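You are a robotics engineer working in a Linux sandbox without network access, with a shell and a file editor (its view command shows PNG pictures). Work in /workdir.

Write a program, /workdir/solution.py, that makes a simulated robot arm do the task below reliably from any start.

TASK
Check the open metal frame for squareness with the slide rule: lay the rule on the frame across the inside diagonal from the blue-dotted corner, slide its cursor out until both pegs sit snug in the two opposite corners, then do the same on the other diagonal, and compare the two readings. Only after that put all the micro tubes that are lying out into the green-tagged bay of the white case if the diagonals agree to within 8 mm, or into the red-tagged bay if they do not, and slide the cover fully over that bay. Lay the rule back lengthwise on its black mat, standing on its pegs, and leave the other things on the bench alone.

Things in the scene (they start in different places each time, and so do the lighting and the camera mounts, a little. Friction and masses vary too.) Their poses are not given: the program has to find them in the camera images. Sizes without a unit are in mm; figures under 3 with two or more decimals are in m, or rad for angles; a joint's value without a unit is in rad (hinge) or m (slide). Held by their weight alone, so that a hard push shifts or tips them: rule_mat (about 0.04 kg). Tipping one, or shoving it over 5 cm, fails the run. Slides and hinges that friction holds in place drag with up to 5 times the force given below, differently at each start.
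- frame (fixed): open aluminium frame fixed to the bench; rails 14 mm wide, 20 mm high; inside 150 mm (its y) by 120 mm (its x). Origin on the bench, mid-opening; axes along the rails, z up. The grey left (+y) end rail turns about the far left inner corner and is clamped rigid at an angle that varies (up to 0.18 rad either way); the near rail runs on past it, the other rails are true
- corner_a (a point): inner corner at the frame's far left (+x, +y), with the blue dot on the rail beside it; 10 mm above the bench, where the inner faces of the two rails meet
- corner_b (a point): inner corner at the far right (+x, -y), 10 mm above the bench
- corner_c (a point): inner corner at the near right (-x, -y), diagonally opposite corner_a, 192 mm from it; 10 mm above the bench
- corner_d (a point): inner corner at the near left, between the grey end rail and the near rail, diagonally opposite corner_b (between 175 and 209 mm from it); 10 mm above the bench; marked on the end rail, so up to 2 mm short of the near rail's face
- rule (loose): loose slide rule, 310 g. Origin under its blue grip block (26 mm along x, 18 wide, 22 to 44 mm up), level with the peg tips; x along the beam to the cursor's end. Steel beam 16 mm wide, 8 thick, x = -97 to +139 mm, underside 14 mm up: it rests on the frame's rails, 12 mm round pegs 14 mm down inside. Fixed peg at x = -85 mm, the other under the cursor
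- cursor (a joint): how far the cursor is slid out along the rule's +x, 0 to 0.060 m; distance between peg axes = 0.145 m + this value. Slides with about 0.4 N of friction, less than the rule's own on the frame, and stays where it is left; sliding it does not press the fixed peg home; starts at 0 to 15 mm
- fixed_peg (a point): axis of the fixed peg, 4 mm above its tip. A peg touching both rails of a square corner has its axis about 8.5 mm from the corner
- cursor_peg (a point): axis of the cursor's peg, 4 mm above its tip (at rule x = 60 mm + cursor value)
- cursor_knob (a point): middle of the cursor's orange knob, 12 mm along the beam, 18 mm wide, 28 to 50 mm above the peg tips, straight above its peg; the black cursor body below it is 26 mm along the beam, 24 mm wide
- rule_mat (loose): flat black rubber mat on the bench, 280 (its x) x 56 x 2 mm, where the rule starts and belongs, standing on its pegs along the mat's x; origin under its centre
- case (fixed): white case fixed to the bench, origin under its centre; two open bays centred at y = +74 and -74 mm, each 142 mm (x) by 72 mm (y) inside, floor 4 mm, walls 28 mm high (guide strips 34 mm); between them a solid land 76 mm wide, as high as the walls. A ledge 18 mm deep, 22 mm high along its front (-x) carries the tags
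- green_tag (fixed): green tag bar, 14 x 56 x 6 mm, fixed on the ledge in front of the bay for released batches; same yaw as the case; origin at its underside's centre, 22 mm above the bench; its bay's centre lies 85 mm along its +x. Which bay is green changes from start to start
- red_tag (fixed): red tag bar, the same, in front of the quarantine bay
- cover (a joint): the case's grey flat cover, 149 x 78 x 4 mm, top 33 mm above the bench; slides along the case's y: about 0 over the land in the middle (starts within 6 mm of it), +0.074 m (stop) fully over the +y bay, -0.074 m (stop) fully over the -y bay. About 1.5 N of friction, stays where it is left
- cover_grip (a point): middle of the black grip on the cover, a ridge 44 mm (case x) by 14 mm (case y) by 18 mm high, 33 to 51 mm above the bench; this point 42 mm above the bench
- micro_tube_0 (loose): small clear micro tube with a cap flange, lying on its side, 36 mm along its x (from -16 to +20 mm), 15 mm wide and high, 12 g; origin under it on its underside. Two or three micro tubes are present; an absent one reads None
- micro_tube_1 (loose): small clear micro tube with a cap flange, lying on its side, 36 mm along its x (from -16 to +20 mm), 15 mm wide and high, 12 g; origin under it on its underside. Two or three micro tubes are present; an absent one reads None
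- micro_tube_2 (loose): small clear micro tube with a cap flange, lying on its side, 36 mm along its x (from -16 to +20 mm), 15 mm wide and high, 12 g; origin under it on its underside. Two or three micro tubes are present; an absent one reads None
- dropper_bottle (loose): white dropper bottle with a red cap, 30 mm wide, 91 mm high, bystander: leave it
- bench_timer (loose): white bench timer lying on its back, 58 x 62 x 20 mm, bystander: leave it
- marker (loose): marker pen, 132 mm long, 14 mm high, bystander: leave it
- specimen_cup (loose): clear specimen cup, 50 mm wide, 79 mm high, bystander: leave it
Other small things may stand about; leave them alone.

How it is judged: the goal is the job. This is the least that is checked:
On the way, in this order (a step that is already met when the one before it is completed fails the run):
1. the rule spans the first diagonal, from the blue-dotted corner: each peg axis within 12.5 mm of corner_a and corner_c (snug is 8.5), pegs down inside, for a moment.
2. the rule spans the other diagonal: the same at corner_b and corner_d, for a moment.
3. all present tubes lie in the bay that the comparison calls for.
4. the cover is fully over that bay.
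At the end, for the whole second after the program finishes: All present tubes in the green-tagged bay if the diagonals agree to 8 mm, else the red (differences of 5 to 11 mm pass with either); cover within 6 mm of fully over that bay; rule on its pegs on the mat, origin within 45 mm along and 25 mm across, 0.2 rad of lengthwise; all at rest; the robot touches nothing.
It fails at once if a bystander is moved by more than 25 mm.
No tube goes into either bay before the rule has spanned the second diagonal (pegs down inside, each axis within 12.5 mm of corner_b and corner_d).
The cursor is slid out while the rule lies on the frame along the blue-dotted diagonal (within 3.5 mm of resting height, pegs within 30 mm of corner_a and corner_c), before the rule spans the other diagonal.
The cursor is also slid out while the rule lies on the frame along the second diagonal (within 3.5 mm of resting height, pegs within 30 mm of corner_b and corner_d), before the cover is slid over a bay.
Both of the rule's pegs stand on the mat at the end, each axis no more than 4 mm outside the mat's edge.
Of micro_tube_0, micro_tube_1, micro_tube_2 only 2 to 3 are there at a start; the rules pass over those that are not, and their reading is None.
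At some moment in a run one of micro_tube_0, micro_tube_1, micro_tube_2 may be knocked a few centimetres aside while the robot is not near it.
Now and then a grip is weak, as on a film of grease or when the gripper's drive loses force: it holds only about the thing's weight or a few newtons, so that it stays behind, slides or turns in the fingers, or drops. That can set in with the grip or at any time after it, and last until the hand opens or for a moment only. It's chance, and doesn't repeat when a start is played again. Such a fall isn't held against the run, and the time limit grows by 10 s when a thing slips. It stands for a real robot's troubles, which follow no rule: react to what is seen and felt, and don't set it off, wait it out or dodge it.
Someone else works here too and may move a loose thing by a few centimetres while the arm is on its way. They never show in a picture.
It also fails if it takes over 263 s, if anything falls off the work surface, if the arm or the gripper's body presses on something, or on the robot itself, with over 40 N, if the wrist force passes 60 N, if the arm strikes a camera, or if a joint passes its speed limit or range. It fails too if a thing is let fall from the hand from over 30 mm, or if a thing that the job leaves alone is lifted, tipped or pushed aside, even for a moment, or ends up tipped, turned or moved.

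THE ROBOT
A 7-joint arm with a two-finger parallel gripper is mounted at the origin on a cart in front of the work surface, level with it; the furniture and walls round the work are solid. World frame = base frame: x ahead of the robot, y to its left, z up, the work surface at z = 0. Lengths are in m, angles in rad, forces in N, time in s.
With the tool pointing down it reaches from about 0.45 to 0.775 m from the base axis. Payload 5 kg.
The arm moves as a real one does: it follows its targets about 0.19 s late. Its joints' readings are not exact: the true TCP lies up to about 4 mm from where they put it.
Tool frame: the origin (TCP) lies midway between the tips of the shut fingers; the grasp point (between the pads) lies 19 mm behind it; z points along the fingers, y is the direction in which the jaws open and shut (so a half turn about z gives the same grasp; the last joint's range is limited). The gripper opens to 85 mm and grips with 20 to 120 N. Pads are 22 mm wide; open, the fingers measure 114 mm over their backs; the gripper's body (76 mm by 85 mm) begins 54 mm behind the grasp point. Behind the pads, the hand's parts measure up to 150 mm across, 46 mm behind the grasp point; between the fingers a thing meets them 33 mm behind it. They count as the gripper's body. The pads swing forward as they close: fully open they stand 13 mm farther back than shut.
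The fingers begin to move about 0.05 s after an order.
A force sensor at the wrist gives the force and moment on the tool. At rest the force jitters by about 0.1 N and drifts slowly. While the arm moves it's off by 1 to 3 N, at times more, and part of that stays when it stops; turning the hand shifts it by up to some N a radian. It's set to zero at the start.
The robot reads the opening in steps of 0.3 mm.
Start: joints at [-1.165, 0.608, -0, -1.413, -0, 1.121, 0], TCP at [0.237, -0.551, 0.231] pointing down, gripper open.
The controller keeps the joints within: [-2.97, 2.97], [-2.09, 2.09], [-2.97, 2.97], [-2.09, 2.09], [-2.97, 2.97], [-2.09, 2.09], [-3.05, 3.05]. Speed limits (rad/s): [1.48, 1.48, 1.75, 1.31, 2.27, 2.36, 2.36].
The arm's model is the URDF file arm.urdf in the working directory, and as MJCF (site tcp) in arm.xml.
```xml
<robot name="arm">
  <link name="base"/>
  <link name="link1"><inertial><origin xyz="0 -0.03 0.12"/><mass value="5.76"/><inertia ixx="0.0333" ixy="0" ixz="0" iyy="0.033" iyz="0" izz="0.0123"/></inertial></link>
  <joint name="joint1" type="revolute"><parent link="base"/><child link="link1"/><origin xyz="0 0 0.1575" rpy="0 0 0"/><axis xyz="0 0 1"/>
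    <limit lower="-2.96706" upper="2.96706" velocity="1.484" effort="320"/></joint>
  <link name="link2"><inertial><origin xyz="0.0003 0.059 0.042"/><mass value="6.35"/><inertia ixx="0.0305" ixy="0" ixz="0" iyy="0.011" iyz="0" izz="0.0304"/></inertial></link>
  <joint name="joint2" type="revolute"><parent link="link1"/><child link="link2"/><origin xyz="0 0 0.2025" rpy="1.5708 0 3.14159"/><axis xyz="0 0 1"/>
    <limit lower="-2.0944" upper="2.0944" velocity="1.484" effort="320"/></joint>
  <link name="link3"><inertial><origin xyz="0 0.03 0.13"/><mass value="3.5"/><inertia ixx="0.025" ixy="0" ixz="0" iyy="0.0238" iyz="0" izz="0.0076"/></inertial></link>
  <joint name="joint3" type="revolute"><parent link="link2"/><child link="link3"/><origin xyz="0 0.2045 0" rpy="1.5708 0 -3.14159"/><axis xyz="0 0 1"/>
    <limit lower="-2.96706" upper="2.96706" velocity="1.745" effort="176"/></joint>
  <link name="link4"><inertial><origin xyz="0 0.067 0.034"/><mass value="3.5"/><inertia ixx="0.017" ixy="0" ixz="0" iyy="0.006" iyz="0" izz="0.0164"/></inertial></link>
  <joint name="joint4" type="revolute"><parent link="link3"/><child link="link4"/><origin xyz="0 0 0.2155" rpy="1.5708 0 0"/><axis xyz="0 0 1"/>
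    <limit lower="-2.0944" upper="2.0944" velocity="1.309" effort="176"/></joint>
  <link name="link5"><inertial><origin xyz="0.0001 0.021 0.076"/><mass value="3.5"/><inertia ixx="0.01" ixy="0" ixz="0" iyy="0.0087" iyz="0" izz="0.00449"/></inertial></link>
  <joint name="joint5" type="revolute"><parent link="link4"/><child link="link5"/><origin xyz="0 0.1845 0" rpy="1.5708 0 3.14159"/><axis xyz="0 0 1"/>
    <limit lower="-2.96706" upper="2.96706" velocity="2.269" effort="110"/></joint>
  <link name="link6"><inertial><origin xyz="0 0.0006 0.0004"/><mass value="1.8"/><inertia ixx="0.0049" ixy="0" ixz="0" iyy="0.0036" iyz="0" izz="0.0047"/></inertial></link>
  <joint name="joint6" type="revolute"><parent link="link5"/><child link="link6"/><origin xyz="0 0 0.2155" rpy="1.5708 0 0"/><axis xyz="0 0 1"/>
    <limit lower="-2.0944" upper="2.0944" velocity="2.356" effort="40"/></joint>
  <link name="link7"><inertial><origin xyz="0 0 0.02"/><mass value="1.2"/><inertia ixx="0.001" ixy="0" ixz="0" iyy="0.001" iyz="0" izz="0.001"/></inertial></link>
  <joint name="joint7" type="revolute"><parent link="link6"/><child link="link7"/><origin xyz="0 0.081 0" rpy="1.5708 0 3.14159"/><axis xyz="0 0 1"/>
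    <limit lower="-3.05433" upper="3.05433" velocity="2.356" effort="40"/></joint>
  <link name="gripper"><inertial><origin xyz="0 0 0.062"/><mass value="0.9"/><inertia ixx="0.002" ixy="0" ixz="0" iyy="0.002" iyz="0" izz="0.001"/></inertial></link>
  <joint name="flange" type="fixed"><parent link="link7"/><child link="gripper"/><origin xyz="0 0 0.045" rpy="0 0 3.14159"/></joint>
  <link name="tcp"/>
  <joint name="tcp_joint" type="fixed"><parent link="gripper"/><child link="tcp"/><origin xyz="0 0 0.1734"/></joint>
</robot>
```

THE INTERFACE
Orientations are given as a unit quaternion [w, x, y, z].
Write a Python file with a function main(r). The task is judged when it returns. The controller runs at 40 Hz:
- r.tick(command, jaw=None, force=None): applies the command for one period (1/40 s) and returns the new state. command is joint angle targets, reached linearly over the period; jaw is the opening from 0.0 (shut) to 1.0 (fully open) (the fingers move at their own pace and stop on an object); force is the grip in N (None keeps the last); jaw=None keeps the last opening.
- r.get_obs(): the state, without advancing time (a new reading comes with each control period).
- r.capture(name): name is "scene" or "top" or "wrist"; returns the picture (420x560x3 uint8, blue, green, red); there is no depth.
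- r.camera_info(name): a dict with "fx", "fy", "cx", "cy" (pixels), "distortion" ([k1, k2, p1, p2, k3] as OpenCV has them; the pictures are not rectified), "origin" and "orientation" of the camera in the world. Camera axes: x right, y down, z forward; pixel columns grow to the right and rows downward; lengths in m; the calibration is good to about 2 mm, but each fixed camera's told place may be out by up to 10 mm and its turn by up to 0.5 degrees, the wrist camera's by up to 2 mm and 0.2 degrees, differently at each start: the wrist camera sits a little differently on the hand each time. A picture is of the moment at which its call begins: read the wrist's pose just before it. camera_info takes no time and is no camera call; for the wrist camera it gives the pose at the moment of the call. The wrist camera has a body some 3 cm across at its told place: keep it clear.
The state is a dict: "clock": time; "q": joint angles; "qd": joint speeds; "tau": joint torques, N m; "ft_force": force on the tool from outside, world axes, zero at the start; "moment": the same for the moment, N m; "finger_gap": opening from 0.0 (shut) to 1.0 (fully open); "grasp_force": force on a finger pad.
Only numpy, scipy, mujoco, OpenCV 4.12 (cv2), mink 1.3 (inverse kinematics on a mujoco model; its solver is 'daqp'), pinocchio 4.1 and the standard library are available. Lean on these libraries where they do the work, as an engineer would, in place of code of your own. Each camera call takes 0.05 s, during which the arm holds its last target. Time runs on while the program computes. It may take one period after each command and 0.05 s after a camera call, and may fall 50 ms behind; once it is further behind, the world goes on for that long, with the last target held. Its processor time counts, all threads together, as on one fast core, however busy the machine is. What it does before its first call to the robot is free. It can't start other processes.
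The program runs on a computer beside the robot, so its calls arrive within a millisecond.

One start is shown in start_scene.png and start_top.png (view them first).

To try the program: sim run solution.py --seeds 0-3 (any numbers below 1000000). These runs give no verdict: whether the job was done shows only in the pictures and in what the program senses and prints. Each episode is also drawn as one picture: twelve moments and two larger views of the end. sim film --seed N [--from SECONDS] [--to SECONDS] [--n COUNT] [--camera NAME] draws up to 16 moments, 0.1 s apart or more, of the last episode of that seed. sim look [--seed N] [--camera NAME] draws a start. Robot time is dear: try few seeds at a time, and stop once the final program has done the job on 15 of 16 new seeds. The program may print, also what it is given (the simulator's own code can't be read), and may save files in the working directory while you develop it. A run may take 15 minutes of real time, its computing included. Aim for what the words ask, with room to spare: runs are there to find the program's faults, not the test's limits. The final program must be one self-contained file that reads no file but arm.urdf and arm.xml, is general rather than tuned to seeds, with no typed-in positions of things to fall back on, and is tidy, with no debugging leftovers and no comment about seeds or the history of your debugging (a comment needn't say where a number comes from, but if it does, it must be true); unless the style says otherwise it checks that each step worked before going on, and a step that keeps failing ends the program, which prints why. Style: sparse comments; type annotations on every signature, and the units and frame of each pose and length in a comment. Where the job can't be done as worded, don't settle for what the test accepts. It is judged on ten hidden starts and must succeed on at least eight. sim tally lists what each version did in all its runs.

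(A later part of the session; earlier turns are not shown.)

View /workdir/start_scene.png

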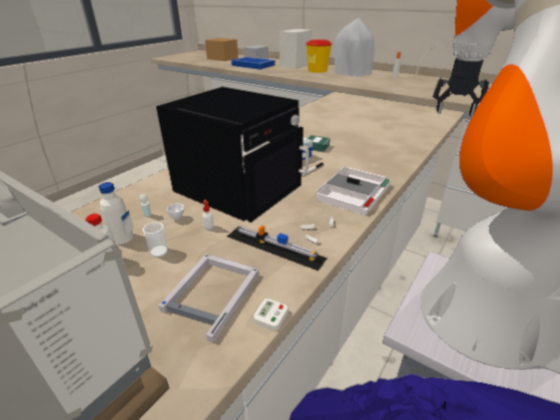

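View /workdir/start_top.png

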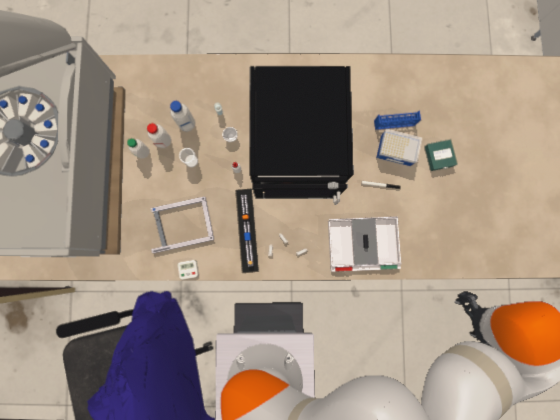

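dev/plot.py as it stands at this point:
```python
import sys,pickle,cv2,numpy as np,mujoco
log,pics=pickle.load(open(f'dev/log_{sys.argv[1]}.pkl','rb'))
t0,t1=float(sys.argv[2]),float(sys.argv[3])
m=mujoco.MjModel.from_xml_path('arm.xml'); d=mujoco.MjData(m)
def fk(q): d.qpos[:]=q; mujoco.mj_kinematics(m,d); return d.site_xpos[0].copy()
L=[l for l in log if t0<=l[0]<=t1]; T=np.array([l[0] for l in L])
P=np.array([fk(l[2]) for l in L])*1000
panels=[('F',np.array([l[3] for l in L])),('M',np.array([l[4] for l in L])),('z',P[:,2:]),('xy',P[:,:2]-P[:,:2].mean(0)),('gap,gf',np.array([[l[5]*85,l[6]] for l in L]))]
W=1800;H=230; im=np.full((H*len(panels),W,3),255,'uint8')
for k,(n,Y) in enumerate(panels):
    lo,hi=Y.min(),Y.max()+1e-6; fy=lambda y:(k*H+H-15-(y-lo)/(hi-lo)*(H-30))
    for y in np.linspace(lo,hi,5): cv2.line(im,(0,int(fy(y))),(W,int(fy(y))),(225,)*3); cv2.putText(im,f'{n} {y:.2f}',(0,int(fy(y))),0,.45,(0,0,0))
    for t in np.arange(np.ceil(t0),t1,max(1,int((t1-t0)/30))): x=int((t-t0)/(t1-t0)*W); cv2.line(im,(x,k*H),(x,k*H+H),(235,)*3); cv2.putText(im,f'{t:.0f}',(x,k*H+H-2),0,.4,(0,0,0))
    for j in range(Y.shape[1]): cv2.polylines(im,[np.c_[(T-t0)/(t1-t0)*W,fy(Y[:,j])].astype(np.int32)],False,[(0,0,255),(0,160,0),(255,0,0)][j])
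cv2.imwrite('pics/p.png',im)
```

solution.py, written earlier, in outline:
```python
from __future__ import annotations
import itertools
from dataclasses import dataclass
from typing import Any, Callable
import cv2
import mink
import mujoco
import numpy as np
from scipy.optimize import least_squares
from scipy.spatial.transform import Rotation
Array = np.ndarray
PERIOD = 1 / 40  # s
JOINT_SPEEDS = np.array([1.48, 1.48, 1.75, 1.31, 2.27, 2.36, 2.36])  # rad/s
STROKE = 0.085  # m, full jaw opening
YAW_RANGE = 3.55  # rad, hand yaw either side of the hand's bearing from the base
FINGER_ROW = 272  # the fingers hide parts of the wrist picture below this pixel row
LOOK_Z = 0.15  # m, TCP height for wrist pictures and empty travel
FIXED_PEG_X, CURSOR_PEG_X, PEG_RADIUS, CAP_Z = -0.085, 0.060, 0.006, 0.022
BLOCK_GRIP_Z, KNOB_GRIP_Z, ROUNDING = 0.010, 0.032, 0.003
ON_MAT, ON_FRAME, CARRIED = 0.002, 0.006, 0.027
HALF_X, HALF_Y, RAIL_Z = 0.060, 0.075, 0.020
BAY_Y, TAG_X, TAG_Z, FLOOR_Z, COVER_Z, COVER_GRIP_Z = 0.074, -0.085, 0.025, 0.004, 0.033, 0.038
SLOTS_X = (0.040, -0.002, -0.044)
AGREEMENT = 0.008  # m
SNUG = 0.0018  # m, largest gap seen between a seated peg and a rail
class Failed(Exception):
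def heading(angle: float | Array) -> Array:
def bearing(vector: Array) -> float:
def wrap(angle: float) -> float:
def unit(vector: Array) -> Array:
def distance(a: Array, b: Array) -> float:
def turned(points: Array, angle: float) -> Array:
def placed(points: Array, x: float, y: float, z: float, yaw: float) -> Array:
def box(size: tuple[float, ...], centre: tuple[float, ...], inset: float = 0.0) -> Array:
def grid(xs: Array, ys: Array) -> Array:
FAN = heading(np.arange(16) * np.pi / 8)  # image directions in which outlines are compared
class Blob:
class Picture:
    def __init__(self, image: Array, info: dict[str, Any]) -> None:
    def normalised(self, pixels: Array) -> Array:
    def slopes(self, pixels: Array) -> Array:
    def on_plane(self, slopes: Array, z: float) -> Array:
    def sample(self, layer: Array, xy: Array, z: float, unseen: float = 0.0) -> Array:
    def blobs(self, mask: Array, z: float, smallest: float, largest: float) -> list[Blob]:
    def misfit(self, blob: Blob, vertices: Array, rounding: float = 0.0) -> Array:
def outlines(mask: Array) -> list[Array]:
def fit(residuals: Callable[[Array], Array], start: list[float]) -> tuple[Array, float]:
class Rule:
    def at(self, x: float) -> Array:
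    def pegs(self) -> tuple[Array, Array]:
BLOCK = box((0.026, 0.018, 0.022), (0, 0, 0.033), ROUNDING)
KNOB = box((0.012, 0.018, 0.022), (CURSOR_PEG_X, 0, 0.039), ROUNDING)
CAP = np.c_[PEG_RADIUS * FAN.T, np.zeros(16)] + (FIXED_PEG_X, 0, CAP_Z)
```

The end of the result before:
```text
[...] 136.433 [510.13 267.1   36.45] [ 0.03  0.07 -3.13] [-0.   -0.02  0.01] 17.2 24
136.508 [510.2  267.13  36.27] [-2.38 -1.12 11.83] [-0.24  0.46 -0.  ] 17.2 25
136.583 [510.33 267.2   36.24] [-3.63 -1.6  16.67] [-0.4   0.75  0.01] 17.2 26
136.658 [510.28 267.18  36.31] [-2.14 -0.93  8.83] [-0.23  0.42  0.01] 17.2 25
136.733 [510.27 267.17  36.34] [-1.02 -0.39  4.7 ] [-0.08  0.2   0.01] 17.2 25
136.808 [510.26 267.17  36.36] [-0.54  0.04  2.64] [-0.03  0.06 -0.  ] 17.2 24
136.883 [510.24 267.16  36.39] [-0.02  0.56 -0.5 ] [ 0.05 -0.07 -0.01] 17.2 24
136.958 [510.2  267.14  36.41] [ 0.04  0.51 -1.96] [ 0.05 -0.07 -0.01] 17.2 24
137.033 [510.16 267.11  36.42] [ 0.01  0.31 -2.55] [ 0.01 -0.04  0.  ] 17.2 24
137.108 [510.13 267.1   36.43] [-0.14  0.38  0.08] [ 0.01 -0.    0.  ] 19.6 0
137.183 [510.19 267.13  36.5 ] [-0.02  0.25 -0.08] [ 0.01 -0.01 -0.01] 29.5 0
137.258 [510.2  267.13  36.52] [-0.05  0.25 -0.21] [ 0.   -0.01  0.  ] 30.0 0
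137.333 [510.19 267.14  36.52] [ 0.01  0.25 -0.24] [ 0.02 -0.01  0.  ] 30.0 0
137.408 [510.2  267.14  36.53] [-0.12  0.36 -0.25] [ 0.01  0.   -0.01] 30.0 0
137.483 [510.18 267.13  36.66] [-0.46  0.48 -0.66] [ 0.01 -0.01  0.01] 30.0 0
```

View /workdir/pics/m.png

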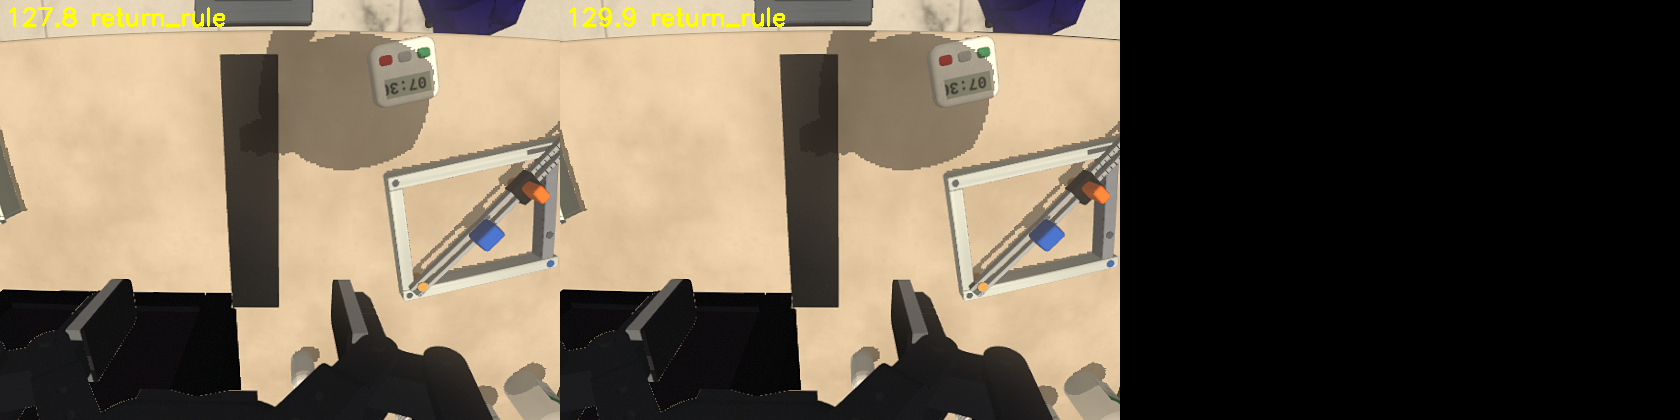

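```bash
cd /workdir; python dev/plot.py 63361 100 122; cat > dev/t6.py <<'E'
import sys,pickle,glob,time,numpy as np
np.set_printoptions(suppress=True,linewidth=200,precision=2)
sys.path.insert(0,'.'); from solution import *
o=[];E=[]
for f in sorted(glob.glob('dev/log_*.pkl')):
  log,pics=pickle.load(open(f,'rb'))
  c=[p for p in pics if p[4]=='look_at_case'][-2]; o.append(c[2][60:300,100:440])
  for t,n,im,i,w in pics:
    if w in('look_at_rule','grip_rule'):
      P=Picture(im,i); r=spot_rule(P); r=find_rule(P,r)
      if r is None: print('none',f,t); continue
      near=lambda m,h,xy,s:[b for b in P.blobs(m,h,s,1500) if distance(b.xy,xy)<.012]
      B,K,C=near(P.blue,.037,r.xy,250),near(P.warm,.043,r.pegs()[1],170),near(P.warm,.026,r.pegs()[0],75)
      if not C: continue
      def res(p):
        R=Rotation.from_euler('ZYX',[p[3],p[5],p[6]]); pl=lambda v:R.apply(v)+p[:3]
        return np.r_[P.misfit(B[0],pl(BLOCK),ROUNDING),P.misfit(K[0],pl(KNOB+(p[4],0,0)),ROUNDING),P.misfit(C[0],pl(CAP))]
      p,e=fit(res,[*r.xy,r.z,r.yaw,r.cursor,0,0]); E.append((w=='grip_rule',p[5],p[6],e,p[2]-r.z,p[4]-r.cursor))
E=np.array(E)*[1,57.3,57.3,1,1000,1000]
for k in (0,1): x=E[E[:,0]==k]; print(len(x),x.mean(0),x.std(0),abs(x).max(0))
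cv2.imwrite('pics/m.png',cv2.resize(np.vstack([np.hstack(o[:4]),np.hstack(o[4:])]),None,fx=1.4,fy=1.4))
E
python dev/t6.py
```

View /workdir/pics/m.png

View /workdir/pics/p.png

```text
81 [ 0.    0.27 -0.67  0.3  -0.17  0.32] [0.   1.04 0.82 0.05 0.96 1.02] [0.   2.85 2.48 0.39 2.88 3.5 ]
25 [ 1.   -1.49 -0.59  0.27  0.77 -1.29] [0.   0.79 0.83 0.05 0.44 0.7 ] [1.   3.35 1.99 0.38 1.88 2.73]
```

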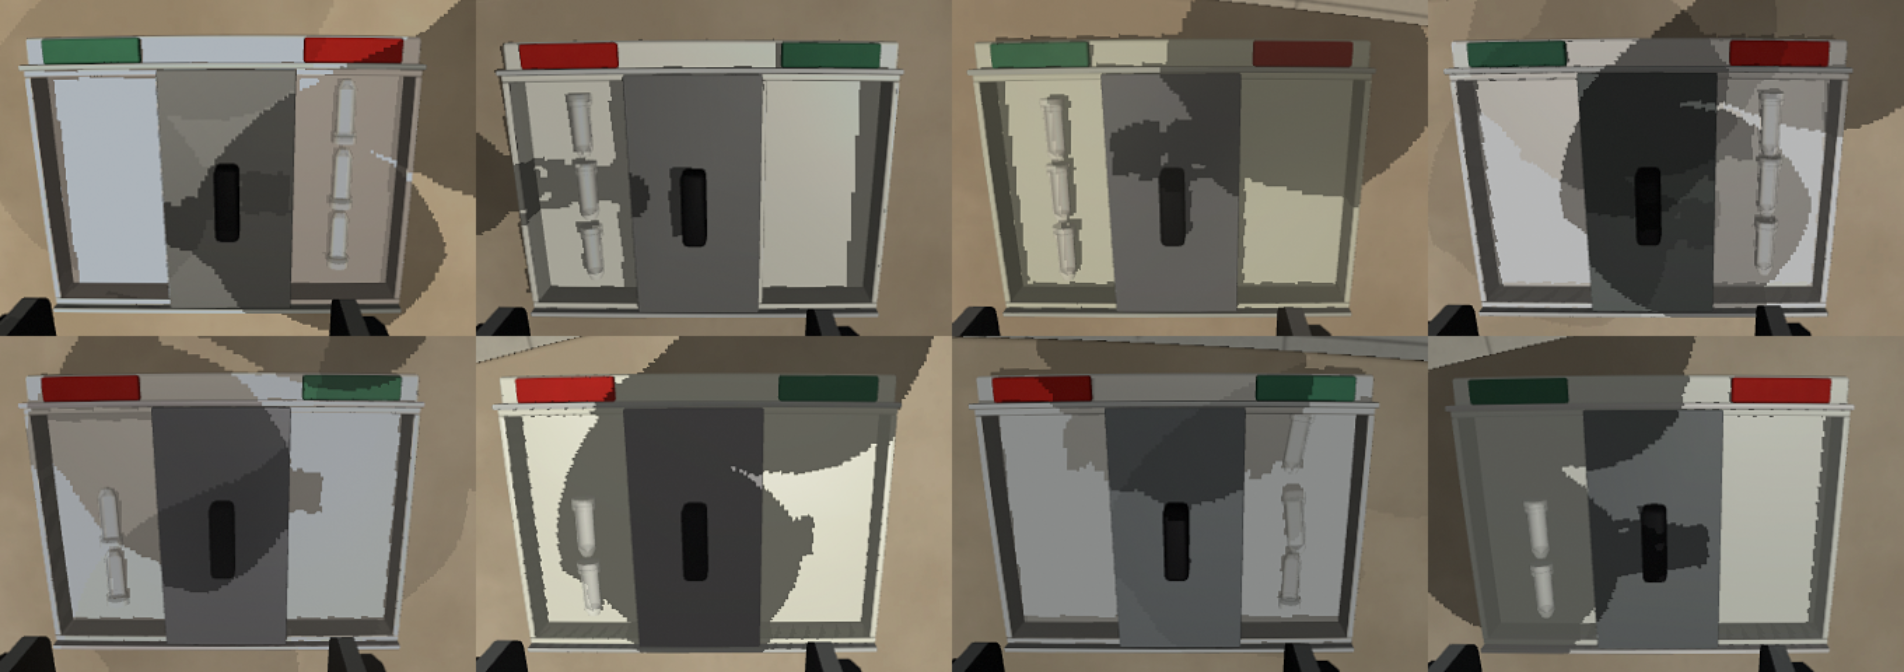

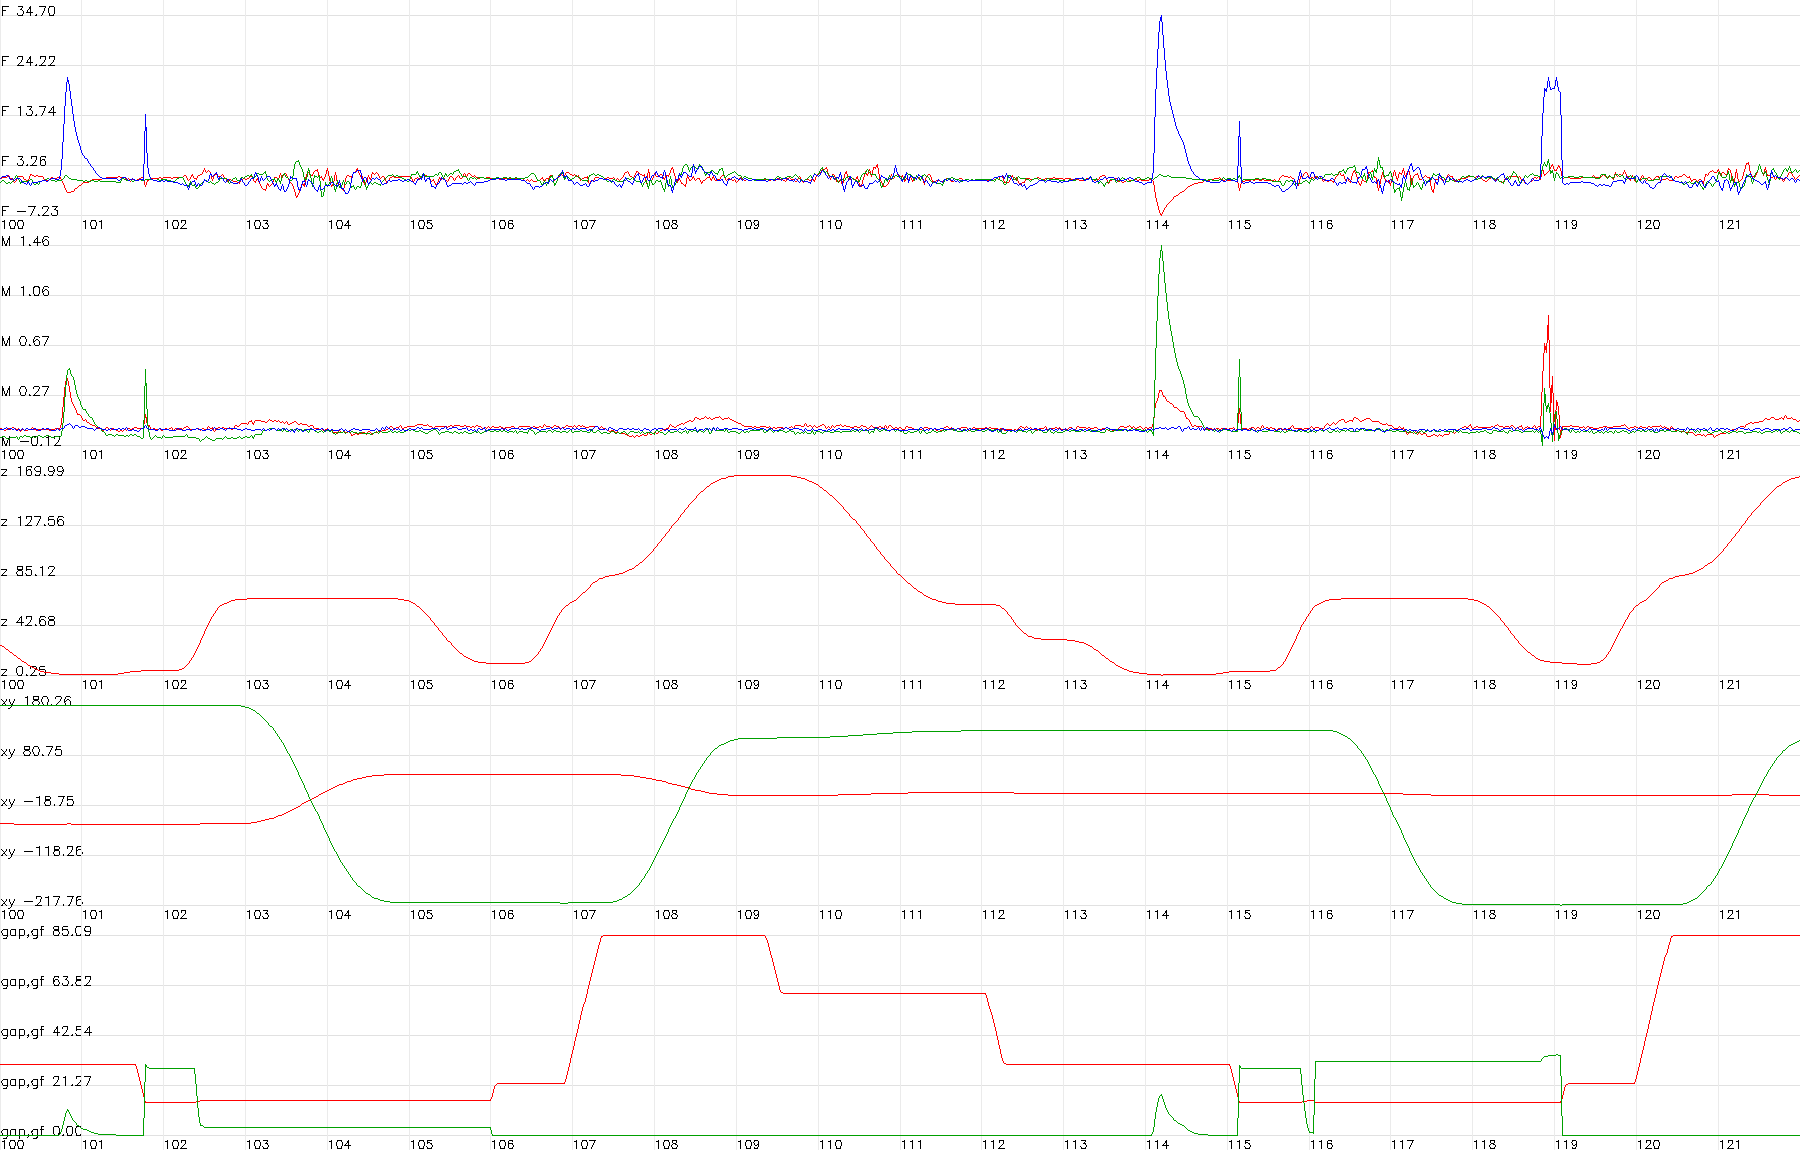

